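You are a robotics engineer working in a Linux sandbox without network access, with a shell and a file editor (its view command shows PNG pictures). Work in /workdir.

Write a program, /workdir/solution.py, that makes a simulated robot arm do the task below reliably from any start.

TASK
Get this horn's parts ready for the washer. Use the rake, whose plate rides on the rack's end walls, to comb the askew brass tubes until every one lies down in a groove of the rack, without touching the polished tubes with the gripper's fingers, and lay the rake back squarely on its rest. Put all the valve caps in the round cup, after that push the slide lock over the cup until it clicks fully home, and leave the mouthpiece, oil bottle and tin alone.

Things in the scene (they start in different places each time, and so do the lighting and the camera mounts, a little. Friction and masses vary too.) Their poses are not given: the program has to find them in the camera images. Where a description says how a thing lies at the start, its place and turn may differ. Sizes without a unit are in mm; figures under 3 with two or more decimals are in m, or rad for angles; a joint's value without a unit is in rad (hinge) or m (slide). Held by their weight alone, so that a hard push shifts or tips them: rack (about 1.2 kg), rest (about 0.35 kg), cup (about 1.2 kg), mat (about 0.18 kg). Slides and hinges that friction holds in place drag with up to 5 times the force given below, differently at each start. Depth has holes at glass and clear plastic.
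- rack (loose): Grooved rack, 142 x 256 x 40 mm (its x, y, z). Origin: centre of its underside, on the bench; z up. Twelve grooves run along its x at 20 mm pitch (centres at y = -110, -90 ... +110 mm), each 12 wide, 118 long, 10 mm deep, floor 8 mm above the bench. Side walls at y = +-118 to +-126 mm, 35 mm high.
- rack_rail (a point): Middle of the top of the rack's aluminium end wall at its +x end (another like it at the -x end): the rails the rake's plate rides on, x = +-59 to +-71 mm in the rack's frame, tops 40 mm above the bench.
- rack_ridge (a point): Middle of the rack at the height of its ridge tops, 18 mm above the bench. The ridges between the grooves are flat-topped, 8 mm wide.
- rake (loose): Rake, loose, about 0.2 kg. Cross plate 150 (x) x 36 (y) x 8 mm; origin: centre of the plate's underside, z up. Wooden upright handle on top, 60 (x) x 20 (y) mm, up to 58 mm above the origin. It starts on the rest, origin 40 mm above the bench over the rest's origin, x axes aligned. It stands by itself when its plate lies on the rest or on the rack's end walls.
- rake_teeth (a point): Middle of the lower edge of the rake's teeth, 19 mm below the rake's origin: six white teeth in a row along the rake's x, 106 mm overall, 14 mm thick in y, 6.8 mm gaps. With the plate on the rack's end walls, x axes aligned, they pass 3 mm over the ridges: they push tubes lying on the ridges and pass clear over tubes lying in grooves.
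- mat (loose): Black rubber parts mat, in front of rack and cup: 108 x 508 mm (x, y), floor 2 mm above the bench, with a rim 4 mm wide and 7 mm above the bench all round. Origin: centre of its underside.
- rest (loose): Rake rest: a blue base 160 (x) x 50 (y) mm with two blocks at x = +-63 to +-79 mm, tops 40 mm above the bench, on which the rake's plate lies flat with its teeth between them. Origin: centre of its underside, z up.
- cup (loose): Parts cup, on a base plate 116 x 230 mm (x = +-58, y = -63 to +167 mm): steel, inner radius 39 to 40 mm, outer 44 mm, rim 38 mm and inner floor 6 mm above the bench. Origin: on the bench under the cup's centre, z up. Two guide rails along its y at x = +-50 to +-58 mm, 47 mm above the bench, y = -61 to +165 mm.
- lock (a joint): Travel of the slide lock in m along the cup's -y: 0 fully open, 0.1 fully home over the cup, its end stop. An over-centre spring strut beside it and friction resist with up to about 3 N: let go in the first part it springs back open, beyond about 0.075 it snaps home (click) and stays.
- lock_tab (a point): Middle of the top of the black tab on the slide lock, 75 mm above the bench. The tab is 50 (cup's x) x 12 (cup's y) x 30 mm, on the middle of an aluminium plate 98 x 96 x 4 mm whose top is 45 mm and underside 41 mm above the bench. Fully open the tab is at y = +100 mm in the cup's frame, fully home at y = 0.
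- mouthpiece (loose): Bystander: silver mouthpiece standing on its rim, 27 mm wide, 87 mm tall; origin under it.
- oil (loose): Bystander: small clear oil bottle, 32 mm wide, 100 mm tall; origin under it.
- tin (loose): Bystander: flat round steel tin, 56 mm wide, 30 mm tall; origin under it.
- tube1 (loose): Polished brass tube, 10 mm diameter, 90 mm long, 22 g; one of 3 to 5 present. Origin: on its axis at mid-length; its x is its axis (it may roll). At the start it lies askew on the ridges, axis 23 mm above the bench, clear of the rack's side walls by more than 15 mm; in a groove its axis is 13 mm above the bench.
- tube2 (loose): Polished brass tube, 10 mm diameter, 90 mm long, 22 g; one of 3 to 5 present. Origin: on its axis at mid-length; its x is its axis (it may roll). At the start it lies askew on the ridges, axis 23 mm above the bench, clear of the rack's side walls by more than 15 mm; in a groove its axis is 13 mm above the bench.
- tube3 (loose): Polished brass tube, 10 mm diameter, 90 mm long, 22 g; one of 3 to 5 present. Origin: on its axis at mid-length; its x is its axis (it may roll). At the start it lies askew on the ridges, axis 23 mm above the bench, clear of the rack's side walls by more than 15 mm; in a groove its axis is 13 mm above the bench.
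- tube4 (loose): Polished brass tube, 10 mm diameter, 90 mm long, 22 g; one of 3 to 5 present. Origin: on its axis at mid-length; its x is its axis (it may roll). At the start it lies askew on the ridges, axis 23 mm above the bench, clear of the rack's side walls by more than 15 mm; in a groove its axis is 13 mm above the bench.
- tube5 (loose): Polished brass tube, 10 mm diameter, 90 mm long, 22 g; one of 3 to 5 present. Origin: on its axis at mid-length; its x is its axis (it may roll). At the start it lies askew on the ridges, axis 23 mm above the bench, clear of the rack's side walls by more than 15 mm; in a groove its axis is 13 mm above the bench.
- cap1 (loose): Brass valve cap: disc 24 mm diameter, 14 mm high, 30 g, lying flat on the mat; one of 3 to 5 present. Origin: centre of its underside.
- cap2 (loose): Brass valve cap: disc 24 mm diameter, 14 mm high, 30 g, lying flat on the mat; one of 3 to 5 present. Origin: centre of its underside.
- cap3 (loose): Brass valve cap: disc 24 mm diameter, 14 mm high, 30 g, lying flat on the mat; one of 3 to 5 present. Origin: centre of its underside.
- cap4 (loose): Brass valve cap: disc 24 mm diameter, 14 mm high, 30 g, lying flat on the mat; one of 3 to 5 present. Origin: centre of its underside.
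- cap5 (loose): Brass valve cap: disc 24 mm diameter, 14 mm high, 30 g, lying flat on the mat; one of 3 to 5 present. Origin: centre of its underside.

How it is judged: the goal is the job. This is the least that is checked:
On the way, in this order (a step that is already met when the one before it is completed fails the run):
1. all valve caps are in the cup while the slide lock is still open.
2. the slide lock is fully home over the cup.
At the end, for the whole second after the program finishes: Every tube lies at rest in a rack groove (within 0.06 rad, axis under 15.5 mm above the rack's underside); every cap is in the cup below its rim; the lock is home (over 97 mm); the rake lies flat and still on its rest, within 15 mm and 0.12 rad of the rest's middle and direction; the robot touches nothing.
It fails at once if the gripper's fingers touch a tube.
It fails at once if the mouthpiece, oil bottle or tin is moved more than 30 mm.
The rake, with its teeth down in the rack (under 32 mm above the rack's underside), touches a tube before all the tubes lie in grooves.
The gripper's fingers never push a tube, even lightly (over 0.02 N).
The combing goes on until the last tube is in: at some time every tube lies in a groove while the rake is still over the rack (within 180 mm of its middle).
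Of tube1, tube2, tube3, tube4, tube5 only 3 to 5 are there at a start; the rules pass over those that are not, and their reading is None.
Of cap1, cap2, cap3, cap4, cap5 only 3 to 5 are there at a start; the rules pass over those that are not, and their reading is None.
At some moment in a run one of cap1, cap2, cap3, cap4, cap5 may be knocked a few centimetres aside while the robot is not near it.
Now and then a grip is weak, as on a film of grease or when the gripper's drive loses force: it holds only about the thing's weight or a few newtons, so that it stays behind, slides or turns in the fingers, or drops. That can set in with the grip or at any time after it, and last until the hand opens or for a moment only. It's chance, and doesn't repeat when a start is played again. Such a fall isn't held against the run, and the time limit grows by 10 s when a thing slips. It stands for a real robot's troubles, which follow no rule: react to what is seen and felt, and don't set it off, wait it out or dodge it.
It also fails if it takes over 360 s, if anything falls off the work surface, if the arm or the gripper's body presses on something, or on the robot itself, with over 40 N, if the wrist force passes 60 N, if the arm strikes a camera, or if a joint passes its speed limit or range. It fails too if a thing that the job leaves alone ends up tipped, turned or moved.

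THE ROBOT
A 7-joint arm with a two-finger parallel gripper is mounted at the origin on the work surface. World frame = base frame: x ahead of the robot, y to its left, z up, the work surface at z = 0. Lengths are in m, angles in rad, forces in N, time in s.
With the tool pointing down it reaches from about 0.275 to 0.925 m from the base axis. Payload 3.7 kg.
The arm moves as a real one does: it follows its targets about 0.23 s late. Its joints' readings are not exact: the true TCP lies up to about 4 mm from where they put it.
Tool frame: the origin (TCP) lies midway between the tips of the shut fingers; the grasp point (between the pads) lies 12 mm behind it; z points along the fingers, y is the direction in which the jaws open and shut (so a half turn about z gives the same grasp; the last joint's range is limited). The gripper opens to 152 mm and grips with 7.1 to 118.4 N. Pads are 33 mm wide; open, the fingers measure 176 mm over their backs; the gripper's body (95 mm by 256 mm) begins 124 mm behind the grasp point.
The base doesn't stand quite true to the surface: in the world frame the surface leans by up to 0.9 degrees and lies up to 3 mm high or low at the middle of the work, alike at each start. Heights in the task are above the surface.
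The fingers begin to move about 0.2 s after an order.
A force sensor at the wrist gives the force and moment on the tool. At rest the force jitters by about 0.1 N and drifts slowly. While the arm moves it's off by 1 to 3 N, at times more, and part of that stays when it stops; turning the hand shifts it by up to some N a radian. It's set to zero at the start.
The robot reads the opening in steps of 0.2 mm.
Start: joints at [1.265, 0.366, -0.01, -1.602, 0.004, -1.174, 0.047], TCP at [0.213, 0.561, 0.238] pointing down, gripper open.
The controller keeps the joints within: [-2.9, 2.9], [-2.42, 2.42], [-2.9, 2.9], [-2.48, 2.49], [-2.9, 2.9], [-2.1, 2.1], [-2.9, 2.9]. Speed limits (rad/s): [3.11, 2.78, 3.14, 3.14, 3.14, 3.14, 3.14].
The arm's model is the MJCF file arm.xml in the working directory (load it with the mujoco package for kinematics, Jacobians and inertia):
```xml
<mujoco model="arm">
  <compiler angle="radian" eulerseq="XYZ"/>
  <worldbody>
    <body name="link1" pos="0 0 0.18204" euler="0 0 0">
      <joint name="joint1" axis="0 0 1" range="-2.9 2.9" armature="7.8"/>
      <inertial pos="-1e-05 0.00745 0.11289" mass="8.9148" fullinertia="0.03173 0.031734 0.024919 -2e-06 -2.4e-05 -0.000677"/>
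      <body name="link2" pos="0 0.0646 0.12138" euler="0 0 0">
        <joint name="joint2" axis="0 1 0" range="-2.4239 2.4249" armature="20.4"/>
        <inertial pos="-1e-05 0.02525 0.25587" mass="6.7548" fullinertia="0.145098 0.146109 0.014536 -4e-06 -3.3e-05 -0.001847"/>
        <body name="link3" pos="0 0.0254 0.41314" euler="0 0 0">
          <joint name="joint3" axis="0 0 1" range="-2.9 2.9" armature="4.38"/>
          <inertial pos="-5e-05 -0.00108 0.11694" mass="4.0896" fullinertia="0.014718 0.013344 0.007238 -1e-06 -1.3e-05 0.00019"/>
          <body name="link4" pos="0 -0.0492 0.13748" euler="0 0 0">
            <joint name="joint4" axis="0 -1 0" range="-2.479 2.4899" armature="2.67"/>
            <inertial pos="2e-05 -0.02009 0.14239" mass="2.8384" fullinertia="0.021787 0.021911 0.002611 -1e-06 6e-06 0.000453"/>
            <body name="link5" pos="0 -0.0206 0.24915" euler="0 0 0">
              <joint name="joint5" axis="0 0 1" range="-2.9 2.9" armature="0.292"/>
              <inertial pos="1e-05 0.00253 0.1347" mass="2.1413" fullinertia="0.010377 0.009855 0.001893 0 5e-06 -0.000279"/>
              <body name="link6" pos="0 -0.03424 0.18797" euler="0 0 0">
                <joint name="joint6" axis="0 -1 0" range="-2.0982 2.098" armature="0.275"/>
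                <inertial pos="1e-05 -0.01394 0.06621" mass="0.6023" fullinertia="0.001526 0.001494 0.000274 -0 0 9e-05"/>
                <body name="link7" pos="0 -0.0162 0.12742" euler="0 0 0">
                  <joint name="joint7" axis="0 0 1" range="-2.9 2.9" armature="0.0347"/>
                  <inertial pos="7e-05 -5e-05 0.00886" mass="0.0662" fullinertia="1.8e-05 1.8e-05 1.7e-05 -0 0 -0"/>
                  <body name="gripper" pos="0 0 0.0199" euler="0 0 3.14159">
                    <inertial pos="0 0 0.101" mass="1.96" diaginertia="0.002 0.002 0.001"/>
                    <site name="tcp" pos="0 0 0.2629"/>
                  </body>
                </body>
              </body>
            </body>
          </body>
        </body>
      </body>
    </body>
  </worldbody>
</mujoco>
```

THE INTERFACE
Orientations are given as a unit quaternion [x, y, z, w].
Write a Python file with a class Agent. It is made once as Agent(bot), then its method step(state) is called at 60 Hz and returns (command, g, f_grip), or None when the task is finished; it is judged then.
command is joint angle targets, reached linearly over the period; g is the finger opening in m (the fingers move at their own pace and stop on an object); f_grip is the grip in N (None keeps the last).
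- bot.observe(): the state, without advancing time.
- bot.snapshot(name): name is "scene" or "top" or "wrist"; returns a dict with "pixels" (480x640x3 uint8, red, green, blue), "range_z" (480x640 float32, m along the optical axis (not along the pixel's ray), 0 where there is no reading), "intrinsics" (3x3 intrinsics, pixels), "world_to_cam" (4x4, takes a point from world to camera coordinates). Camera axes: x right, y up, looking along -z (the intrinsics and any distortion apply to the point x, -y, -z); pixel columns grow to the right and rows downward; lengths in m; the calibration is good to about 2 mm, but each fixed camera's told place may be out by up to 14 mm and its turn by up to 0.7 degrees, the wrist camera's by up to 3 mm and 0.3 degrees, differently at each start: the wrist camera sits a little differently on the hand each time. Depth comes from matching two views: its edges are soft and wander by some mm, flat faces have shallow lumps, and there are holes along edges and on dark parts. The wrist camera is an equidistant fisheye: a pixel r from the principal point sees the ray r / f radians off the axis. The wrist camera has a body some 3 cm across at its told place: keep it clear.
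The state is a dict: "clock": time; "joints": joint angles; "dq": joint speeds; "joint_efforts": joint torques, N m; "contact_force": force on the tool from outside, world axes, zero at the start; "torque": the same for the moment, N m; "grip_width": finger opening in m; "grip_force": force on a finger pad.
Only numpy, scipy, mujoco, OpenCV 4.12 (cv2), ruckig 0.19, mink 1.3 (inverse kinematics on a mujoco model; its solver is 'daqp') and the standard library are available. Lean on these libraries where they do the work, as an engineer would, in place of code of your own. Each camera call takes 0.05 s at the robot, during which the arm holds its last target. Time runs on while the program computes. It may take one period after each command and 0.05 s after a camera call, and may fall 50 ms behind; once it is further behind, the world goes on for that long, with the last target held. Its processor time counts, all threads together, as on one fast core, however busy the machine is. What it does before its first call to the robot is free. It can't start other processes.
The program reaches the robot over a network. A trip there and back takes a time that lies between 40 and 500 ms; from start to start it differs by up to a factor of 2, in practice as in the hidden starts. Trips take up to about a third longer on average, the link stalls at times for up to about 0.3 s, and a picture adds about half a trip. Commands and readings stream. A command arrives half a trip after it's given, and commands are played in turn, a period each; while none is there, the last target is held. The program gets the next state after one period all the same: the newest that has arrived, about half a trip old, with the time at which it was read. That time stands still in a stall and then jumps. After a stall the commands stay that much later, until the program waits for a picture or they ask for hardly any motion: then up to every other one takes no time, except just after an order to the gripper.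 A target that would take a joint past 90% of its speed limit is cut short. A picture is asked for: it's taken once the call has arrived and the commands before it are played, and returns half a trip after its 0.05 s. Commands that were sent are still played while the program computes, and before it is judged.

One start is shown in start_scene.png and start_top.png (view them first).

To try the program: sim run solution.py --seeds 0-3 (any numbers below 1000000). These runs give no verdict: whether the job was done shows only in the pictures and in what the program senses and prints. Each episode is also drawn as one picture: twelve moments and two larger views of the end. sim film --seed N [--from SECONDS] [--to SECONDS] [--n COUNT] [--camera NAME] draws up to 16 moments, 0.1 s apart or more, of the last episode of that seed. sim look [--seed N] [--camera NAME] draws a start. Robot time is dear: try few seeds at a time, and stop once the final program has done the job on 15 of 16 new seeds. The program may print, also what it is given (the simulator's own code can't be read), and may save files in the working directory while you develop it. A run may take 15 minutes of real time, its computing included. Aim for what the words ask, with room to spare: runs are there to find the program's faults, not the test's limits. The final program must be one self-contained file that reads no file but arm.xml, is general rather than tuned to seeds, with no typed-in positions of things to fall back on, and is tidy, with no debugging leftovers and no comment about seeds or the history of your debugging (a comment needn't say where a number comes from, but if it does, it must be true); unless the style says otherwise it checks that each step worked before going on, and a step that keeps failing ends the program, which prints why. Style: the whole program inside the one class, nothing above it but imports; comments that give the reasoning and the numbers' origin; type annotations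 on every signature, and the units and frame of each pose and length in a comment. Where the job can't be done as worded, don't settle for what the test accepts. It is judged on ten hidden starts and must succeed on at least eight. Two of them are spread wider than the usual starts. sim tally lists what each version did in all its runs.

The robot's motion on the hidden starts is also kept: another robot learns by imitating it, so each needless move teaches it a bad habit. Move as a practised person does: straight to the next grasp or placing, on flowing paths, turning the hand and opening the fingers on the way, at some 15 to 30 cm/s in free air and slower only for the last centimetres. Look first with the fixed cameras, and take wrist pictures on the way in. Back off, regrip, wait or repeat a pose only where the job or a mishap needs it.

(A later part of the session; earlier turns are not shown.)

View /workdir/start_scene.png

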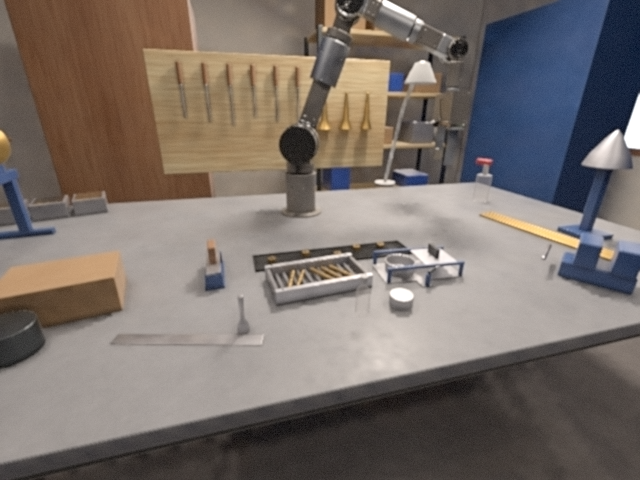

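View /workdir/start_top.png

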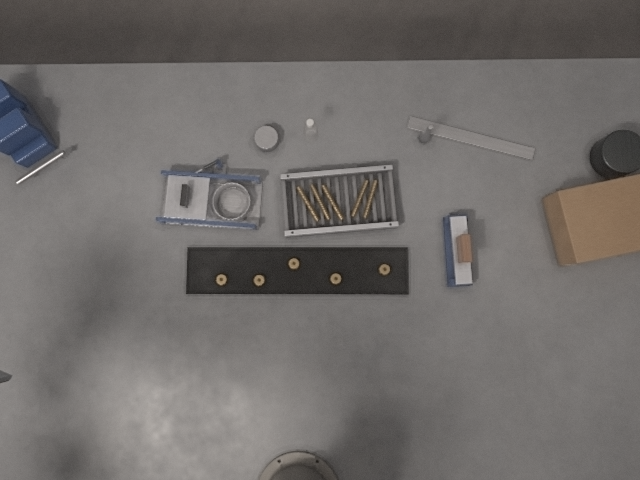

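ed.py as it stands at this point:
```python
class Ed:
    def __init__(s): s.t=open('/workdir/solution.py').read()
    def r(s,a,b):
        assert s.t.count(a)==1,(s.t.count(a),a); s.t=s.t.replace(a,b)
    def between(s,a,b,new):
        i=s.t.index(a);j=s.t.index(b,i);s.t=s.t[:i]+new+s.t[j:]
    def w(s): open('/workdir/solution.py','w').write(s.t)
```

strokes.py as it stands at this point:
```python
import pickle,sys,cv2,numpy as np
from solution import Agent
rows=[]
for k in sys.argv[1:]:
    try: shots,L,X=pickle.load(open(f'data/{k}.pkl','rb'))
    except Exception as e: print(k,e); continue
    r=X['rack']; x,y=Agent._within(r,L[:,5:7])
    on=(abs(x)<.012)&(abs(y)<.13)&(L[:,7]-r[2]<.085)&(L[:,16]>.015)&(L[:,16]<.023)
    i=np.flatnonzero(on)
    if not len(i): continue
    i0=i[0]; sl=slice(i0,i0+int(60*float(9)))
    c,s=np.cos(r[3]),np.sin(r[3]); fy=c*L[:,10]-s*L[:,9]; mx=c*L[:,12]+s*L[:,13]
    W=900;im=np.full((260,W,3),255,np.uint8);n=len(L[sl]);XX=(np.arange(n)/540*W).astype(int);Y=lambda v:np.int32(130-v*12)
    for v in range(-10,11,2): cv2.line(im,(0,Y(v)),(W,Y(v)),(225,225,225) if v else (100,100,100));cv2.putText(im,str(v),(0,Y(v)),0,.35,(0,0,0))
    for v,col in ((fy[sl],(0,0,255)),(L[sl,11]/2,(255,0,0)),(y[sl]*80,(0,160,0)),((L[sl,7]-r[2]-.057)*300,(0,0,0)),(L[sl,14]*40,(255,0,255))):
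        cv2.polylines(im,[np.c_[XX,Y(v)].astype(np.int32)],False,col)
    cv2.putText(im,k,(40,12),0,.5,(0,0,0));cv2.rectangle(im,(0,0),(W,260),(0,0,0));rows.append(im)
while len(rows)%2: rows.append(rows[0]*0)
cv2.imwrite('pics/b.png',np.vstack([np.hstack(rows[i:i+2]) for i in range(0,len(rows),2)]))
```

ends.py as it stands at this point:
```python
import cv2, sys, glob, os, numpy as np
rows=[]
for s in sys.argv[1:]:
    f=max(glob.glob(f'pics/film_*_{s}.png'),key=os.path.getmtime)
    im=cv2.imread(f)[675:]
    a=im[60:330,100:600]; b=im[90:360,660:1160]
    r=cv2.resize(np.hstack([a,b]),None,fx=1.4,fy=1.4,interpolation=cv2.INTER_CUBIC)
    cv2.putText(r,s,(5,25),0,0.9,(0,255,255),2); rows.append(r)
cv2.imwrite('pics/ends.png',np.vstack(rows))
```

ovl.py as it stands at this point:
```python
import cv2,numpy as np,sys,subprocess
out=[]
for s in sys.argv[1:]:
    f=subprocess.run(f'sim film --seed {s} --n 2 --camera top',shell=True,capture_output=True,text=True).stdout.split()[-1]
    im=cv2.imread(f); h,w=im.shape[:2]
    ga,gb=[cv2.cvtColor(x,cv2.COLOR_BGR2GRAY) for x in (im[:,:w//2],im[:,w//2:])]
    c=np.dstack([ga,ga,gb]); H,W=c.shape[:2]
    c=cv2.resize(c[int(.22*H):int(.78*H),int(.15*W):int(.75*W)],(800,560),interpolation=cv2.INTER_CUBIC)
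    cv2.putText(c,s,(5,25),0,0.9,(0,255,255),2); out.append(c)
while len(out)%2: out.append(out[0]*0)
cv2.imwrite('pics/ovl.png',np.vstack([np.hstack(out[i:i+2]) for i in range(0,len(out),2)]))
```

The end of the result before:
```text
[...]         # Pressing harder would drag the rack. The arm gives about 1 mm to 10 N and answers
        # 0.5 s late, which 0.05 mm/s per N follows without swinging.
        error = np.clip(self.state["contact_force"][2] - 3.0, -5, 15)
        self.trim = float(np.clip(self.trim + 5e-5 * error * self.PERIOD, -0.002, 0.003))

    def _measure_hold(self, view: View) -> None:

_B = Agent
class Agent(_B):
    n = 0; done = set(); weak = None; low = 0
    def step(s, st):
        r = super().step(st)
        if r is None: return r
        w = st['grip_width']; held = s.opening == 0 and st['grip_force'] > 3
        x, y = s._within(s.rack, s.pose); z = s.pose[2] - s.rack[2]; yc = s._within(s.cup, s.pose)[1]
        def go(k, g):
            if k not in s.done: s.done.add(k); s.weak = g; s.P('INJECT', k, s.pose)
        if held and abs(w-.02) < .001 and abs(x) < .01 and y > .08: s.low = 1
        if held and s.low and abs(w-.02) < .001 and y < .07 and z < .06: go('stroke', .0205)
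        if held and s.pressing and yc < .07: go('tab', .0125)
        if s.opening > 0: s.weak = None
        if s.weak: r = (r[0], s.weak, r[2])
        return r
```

```bash
cd /workdir && python - <<'E'
from ed import Ed
e=Ed()
e.r('''        self._measure_hold(view)
        self._locate_rack(view, 0.17)  # a whole stroke's length, should a jam have gone unfelt
''','''        self._locate_rack(view, 0.17)  # a whole stroke's length, should a jam have gone unfelt
        self._measure_hold(view)
''')
e.w()
E
cat > stop.py <<'E'

_C = Agent
class Agent(_C):
    def _fill_cup(s):
        raise s.Failure('dev stop after combing')
        yield
    def _plan_strokes(s, n):
        r = super()._plan_strokes(n); s.P('plan', np.round(r, 3).tolist(), s.jammed); return r
E
cat solution.py devtail.py stop.py > dev.py; sim run dev.py --seeds 106; sim run dev.py --seeds 106
```

```text
seed 106: ran (34.67 s, 0.42 s of it while the program computed)
  peaks (forces smoothed over 0.04 s; joint_speed as a share of its limit): {'wrist_N': 21.46, 'joint_speed': 0.19}
  printed:
    [5.0] rack [ 0.6437 -0.1298 -0.0005 -0.0196] askew 3276 [-0.093  0.085] hold 0.057 trim 0.0 sc 0.84
    [7.1] rake [ 0.4561 -0.3896 -0.0018 -0.2513] 0.94
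    [8.7] plan [[-0.105, -0.01], [0.099, -0.075]] 0
    Rake: it slipped from the fingers; taking it again.
    [12.1] rake [ 0.4538 -0.3879 -0.0018 -0.2573] 0.94
    [13.7] plan [[-0.105, -0.01], [0.099, -0.075]] 0
    Rake: its teeth jammed on a tube; lifting it out.
    [24.2] rack [ 0.6444 -0.1603 -0.0007 -0.0101] askew 537 [-0.023  0.005] hold 0.0554 trim 0.0 sc 0.86
    [24.2] plan [[-0.039, 0.075]] -1
    [30.5] rack [ 0.6445 -0.1604 -0.0006 -0.0101] askew 0  hold 0.055 trim 0.0013 sc 0.86
    [33.2] rake [ 0.4562 -0.3885 -0.002  -0.2531] 0.82
    Stopped: dev stop after combing
    saved 18295250
seed 106 drawn, picture: /workdir/pics/film_40_106.png
1 run
seed 106: ran (23.84 s, 0.25 s of it while the program computed)
  peaks (forces smoothed over 0.04 s; joint_speed as a share of its limit): {'wrist_N': 20.06, 'joint_speed': 0.19}
  printed:
    [5.0] rack [ 0.6437 -0.1298 -0.0006 -0.0192] askew 3286 [-0.093  0.088] hold 0.057 trim 0.0 sc 0.84
    [7.0] rake [ 0.4561 -0.3896 -0.0018 -0.248 ] 0.94
    [8.6] plan [[-0.105, -0.011], [0.099, -0.075]] 0
    [19.8] rack [ 0.6453 -0.1262 -0.0004 -0.0226] askew 0  hold 0.0561 trim 0.0002 sc 0.85
    [22.4] rake [ 0.4549 -0.389  -0.002  -0.2458] 0.81
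    Stopped: dev stop after combing
    saved 18342367
seed 106 drawn, picture: /workdir/pics/film_41_106.png
1 run
```

```bash
cd /workdir && python strokes.py 18295250 18342367; python show.py 18295250; cp pics/a.png pics/c.png; python strokes.py 18295250 18342367; python -c "
import cv2,numpy as np
a=cv2.imread('pics/c.png');b=cv2.imread('pics/b.png');b=cv2.resize(b,(a.shape[1],300));cv2.imwrite('pics/a.png',np.vstack([a,b]))"
```

View /workdir/pics/a.png

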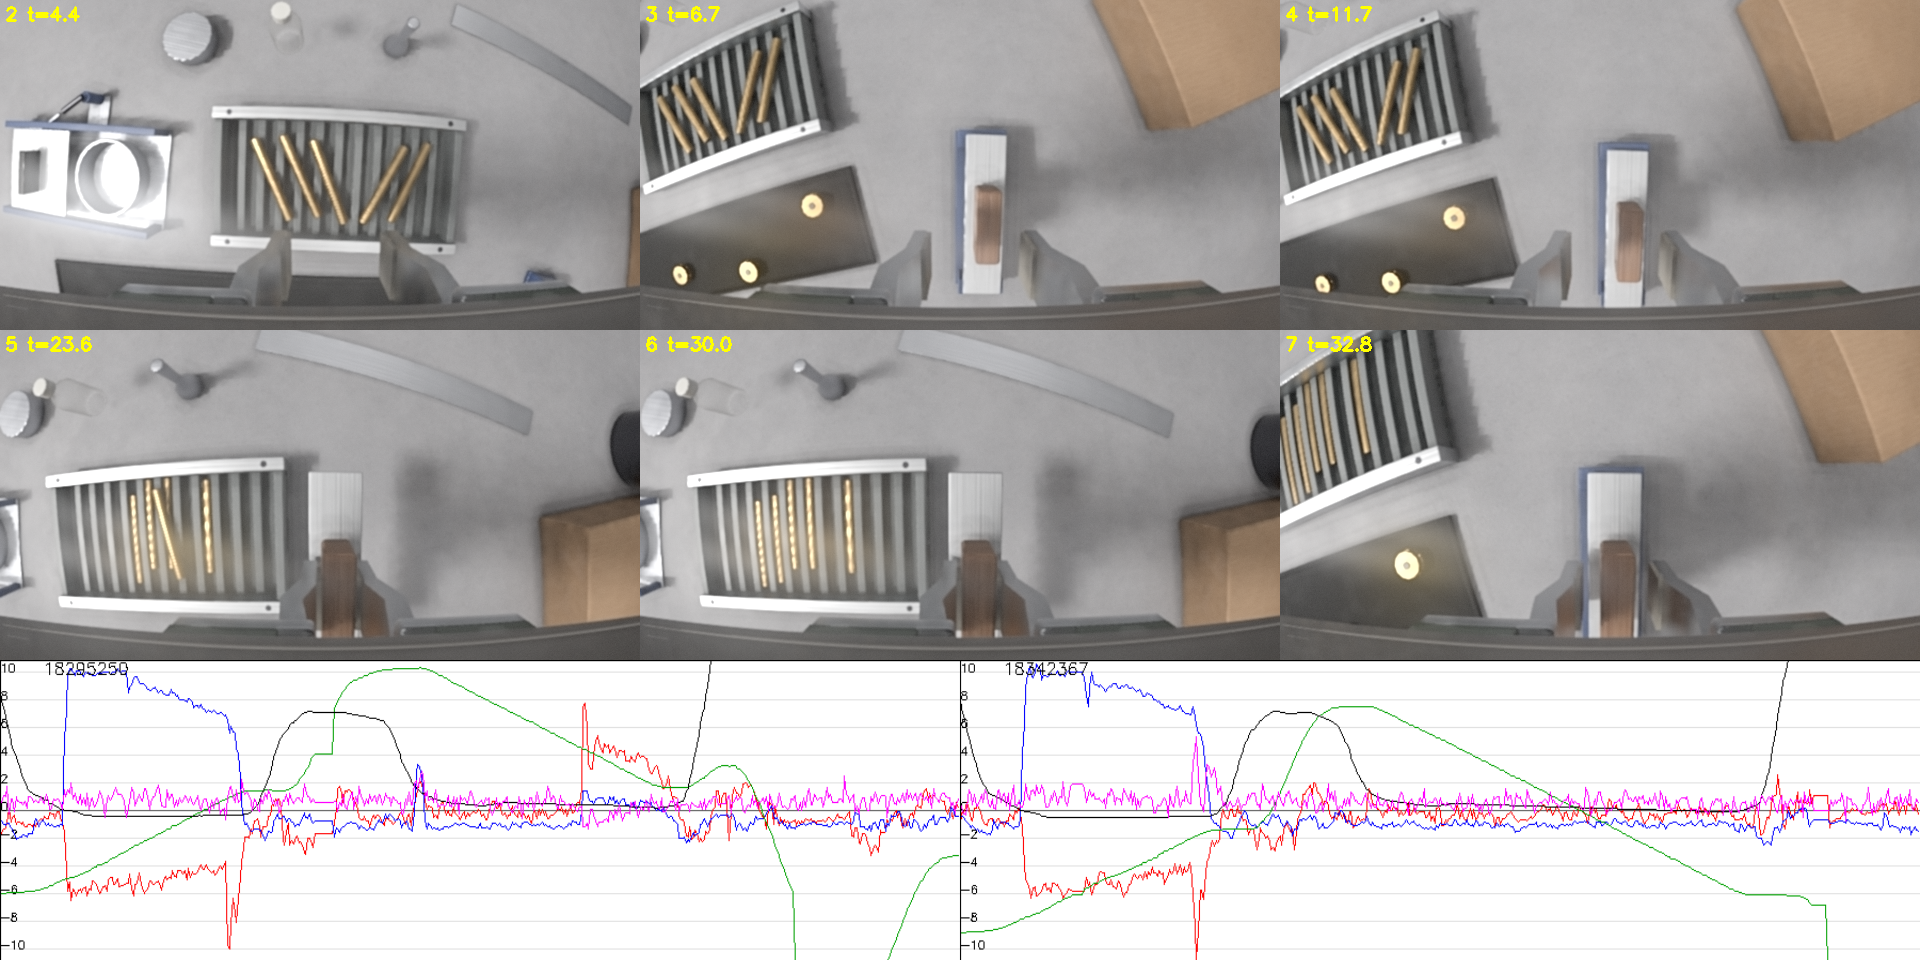

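```bash
cd /workdir && sim run solution.py --seeds 108-111 | grep -v drawn; python ends.py 108 109 110 111; python ovl.py 108 109 110 111; sim tally | tail -1
```

View /workdir/pics/ends.png

View /workdir/pics/ovl.png

```text
seed 108: ran (61.1 s, 0.61 s of it while the program computed)
  peaks (forces smoothed over 0.04 s; joint_speed as a share of its limit): {'wrist_N': 22.32, 'joint_speed': 0.47}
  printed:
    Done: tubes in their grooves, rake on its rest, caps in the cup, lock home.
seed 109: ran (60.52 s, 0.57 s of it while the program computed)
  peaks (forces smoothed over 0.04 s; joint_speed as a share of its limit): {'wrist_N': 26.66, 'joint_speed': 0.47}
  printed:
    Cap: it slipped from the fingers; looking for it.
    Done: tubes in their grooves, rake on its rest, caps in the cup, lock home.
seed 110: ran (64.11 s, 0.64 s of it while the program computed)
  peaks (forces smoothed over 0.04 s; joint_speed as a share of its limit): {'wrist_N': 24.22, 'joint_speed': 0.51}
  printed:
    Cap: it slipped from the fingers; looking for it.
    Done: tubes in their grooves, rake on its rest, caps in the cup, lock home.
seed 111: ran (62.5 s, 0.55 s of it while the program computed)
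  peaks (forces smoothed over 0.04 s; joint_speed as a share of its limit): {'wrist_N': 25.43, 'joint_speed': 0.5}
  printed:
    Done: tubes in their grooves, rake on its rest, caps in the cup, lock home.
4 run
version 17, solution.py as it stands: 4 runs, on seeds 108-111; peak wrist force 27 N, highest fall 5 mm, largest shift of a thing to be left alone 0 mm
```

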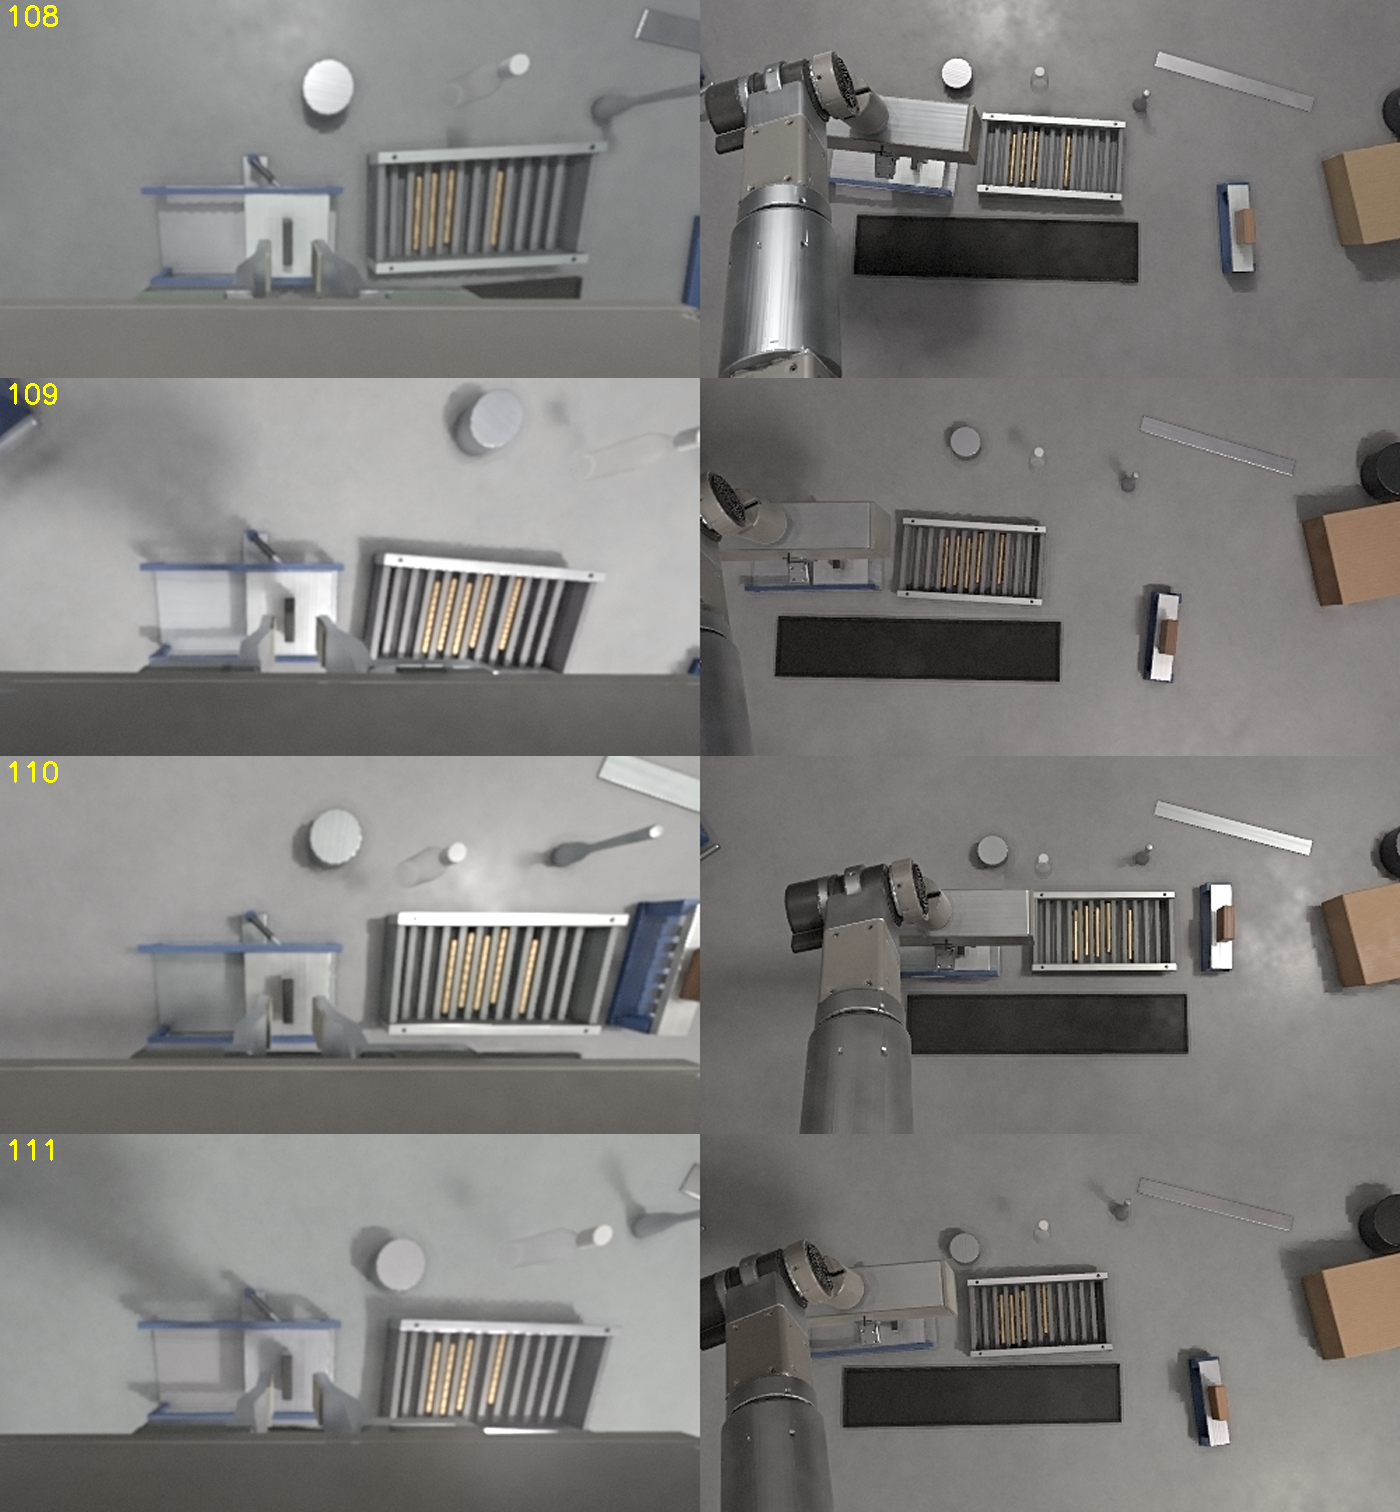

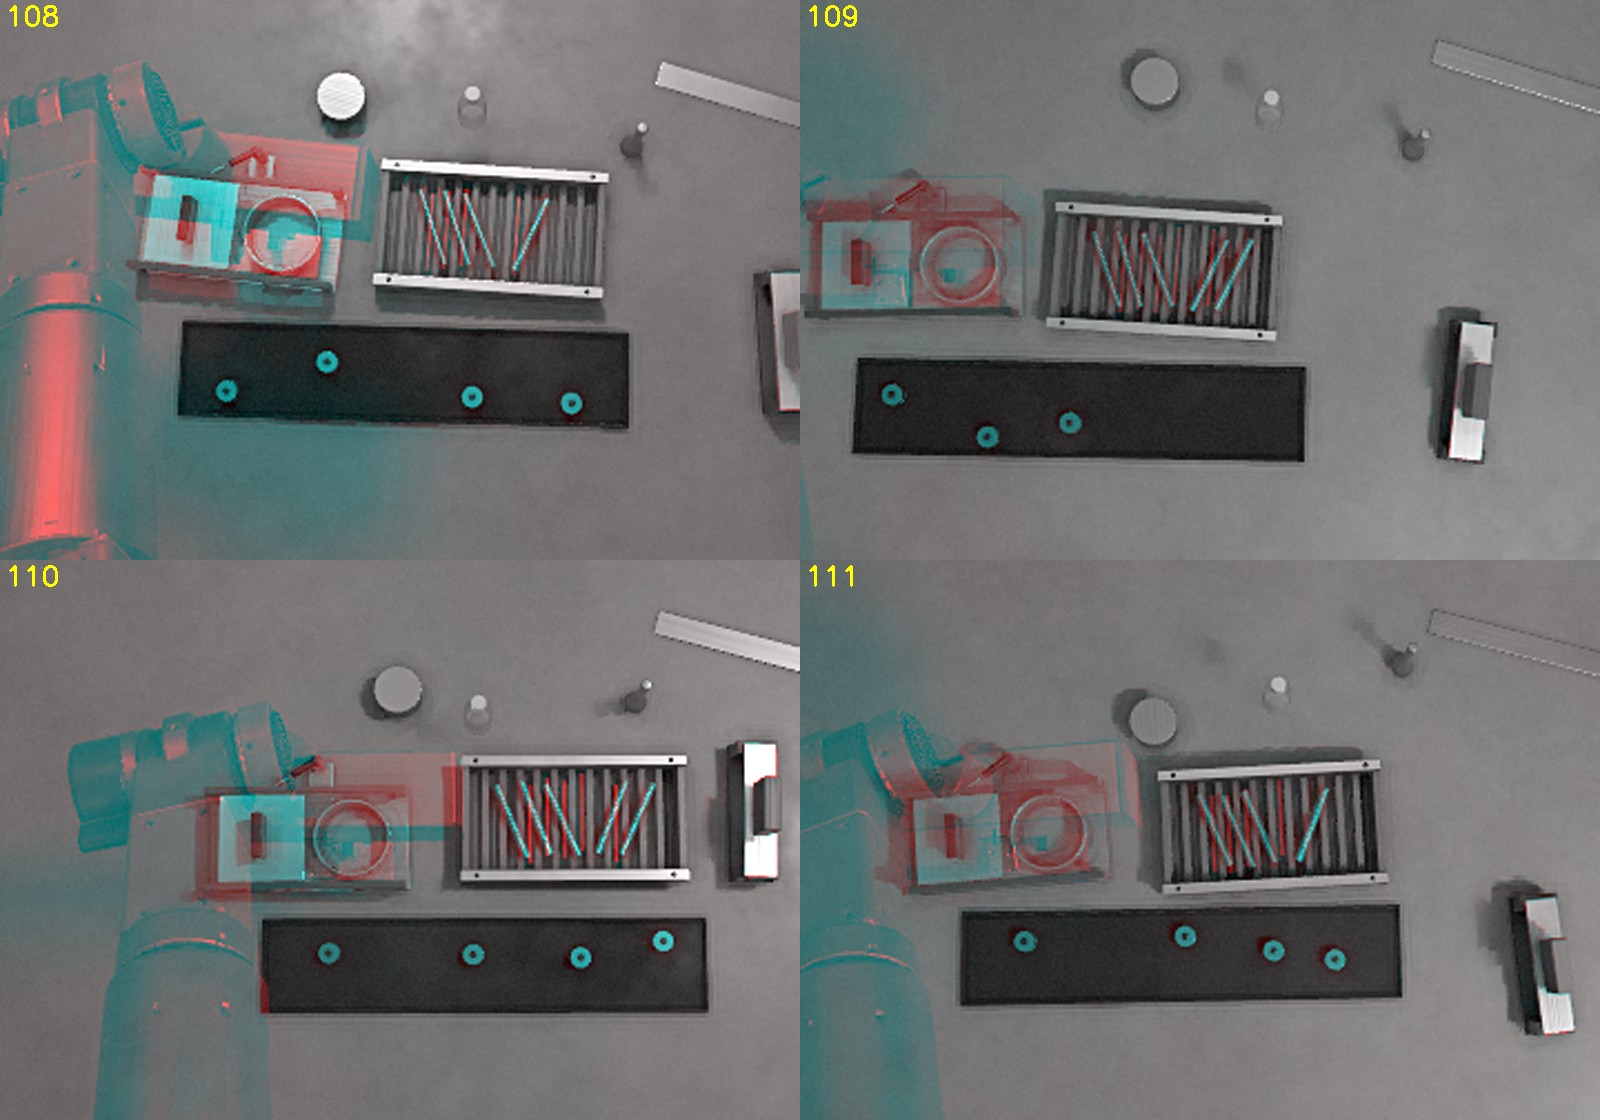

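```bash
cd /workdir && python -c "
import pickle,numpy as np
np.set_printoptions(precision=1,suppress=True,linewidth=200)
for k in ('18295250','18016498'):
    _,L,X=pickle.load(open(f'data/{k}.pkl','rb'))
    m=np.flatnonzero((L[:,0]>8.3)&(L[:,0]<10.4))[::6]
    print(k);print('z',L[m,7]*1e3);print('w',L[m,16]*1e3);print('grip',L[m,17]);print('Fz',L[m,11])
"; sim run solution.py --seeds 112-115 | grep -v drawn; python ends.py 112 113 114 115; python ovl.py 112 113 114 115; sim tally | tail -1
```

View /workdir/pics/ends.png

View /workdir/pics/ovl.png

```text
18295250
z [ 64.2  59.2  56.9  56.1  55.9  55.8  55.8  55.8  55.8  55.8  56.1  63.5  78.7  95.8 105.9 109.7 112.  114.1 113.7 112.1 110.7]
w [59.9 59.9 59.9 46.1 24.5 20.  20.  20.  20.  20.  20.  20.  20.  18.9  2.7  0.5  0.5  0.5  0.5  0.5  5.4]
grip [0.  0.  0.  0.  0.  9.  9.  8.  8.  8.  8.  8.  8.  1.5 0.  0.  0.  0.  0.  0.  0. ]
Fz [ 0.1 -0.4 -0.4 -0.1  0.2  5.3  7.4 -0.  -0.1  0.1 -2.4 -2.3 -1.8  0.2  1.5  0.1 -0.2  0.1  1.5  0.4  0.2]
18016498
z [ 64.2  59.2  56.9  56.2  55.9  55.9  55.9  55.8  55.8  55.8  56.2  63.6  78.7  95.8 106.  109.7 112.  114.1 113.7 112.1 110.7]
w [59.9 59.9 59.9 46.1 24.5 20.  20.  20.  20.  20.  20.  20.  20.  19.2  2.9  0.5  0.5  0.5  0.5  0.5  5.4]
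grip [0.  0.  0.  0.  0.  9.  9.  5.7 5.6 5.6 5.6 5.6 5.6 0.2 0.  0.  0.  0.  0.  0.  0. ]
Fz [ 0.1 -0.4 -0.4 -0.1  0.2  5.4  7.5  0.1  0.1  0.2 -2.1 -2.  -1.6  0.4  1.5  0.1 -0.1  0.   1.6  0.3  0.1]
seed 112: ran (71.96 s, 0.57 s of it while the program computed)
  peaks (forces smoothed over 0.04 s; joint_speed as a share of its limit): {'wrist_N': 25.98, 'joint_speed': 0.55}
  printed:
    Rake: it slipped from the fingers; taking it again.
    Done: tubes in their grooves, rake on its rest, caps in the cup, lock home.
seed 113: ran (64.75 s, 0.56 s of it while the program computed)
  peaks (forces smoothed over 0.04 s; joint_speed as a share of its limit): {'wrist_N': 25.89, 'joint_speed': 0.47}
  printed:
    Rake: its teeth jammed on a tube; lifting it out.
    Done: tubes in their grooves, rake on its rest, caps in the cup, lock home.
seed 114: ran (55.93 s, 0.59 s of it while the program computed)
  peaks (forces smoothed over 0.04 s; joint_speed as a share of its limit): {'wrist_N': 25.87, 'joint_speed': 0.48}
  printed:
    Done: tubes in their grooves, rake on its rest, caps in the cup, lock home.
seed 115: ran (68.84 s, 0.6 s of it while the program computed)
  peaks (forces smoothed over 0.04 s; joint_speed as a share of its limit): {'wrist_N': 26.49, 'joint_speed': 0.53}
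  printed:
    Done: tubes in their grooves, rake on its rest, caps in the cup, lock home.
4 run
version 17, solution.py as it stands: 8 runs, on seeds 108-115; peak wrist force 27 N, highest fall 5 mm, largest shift of a thing to be left alone 0 mm
```

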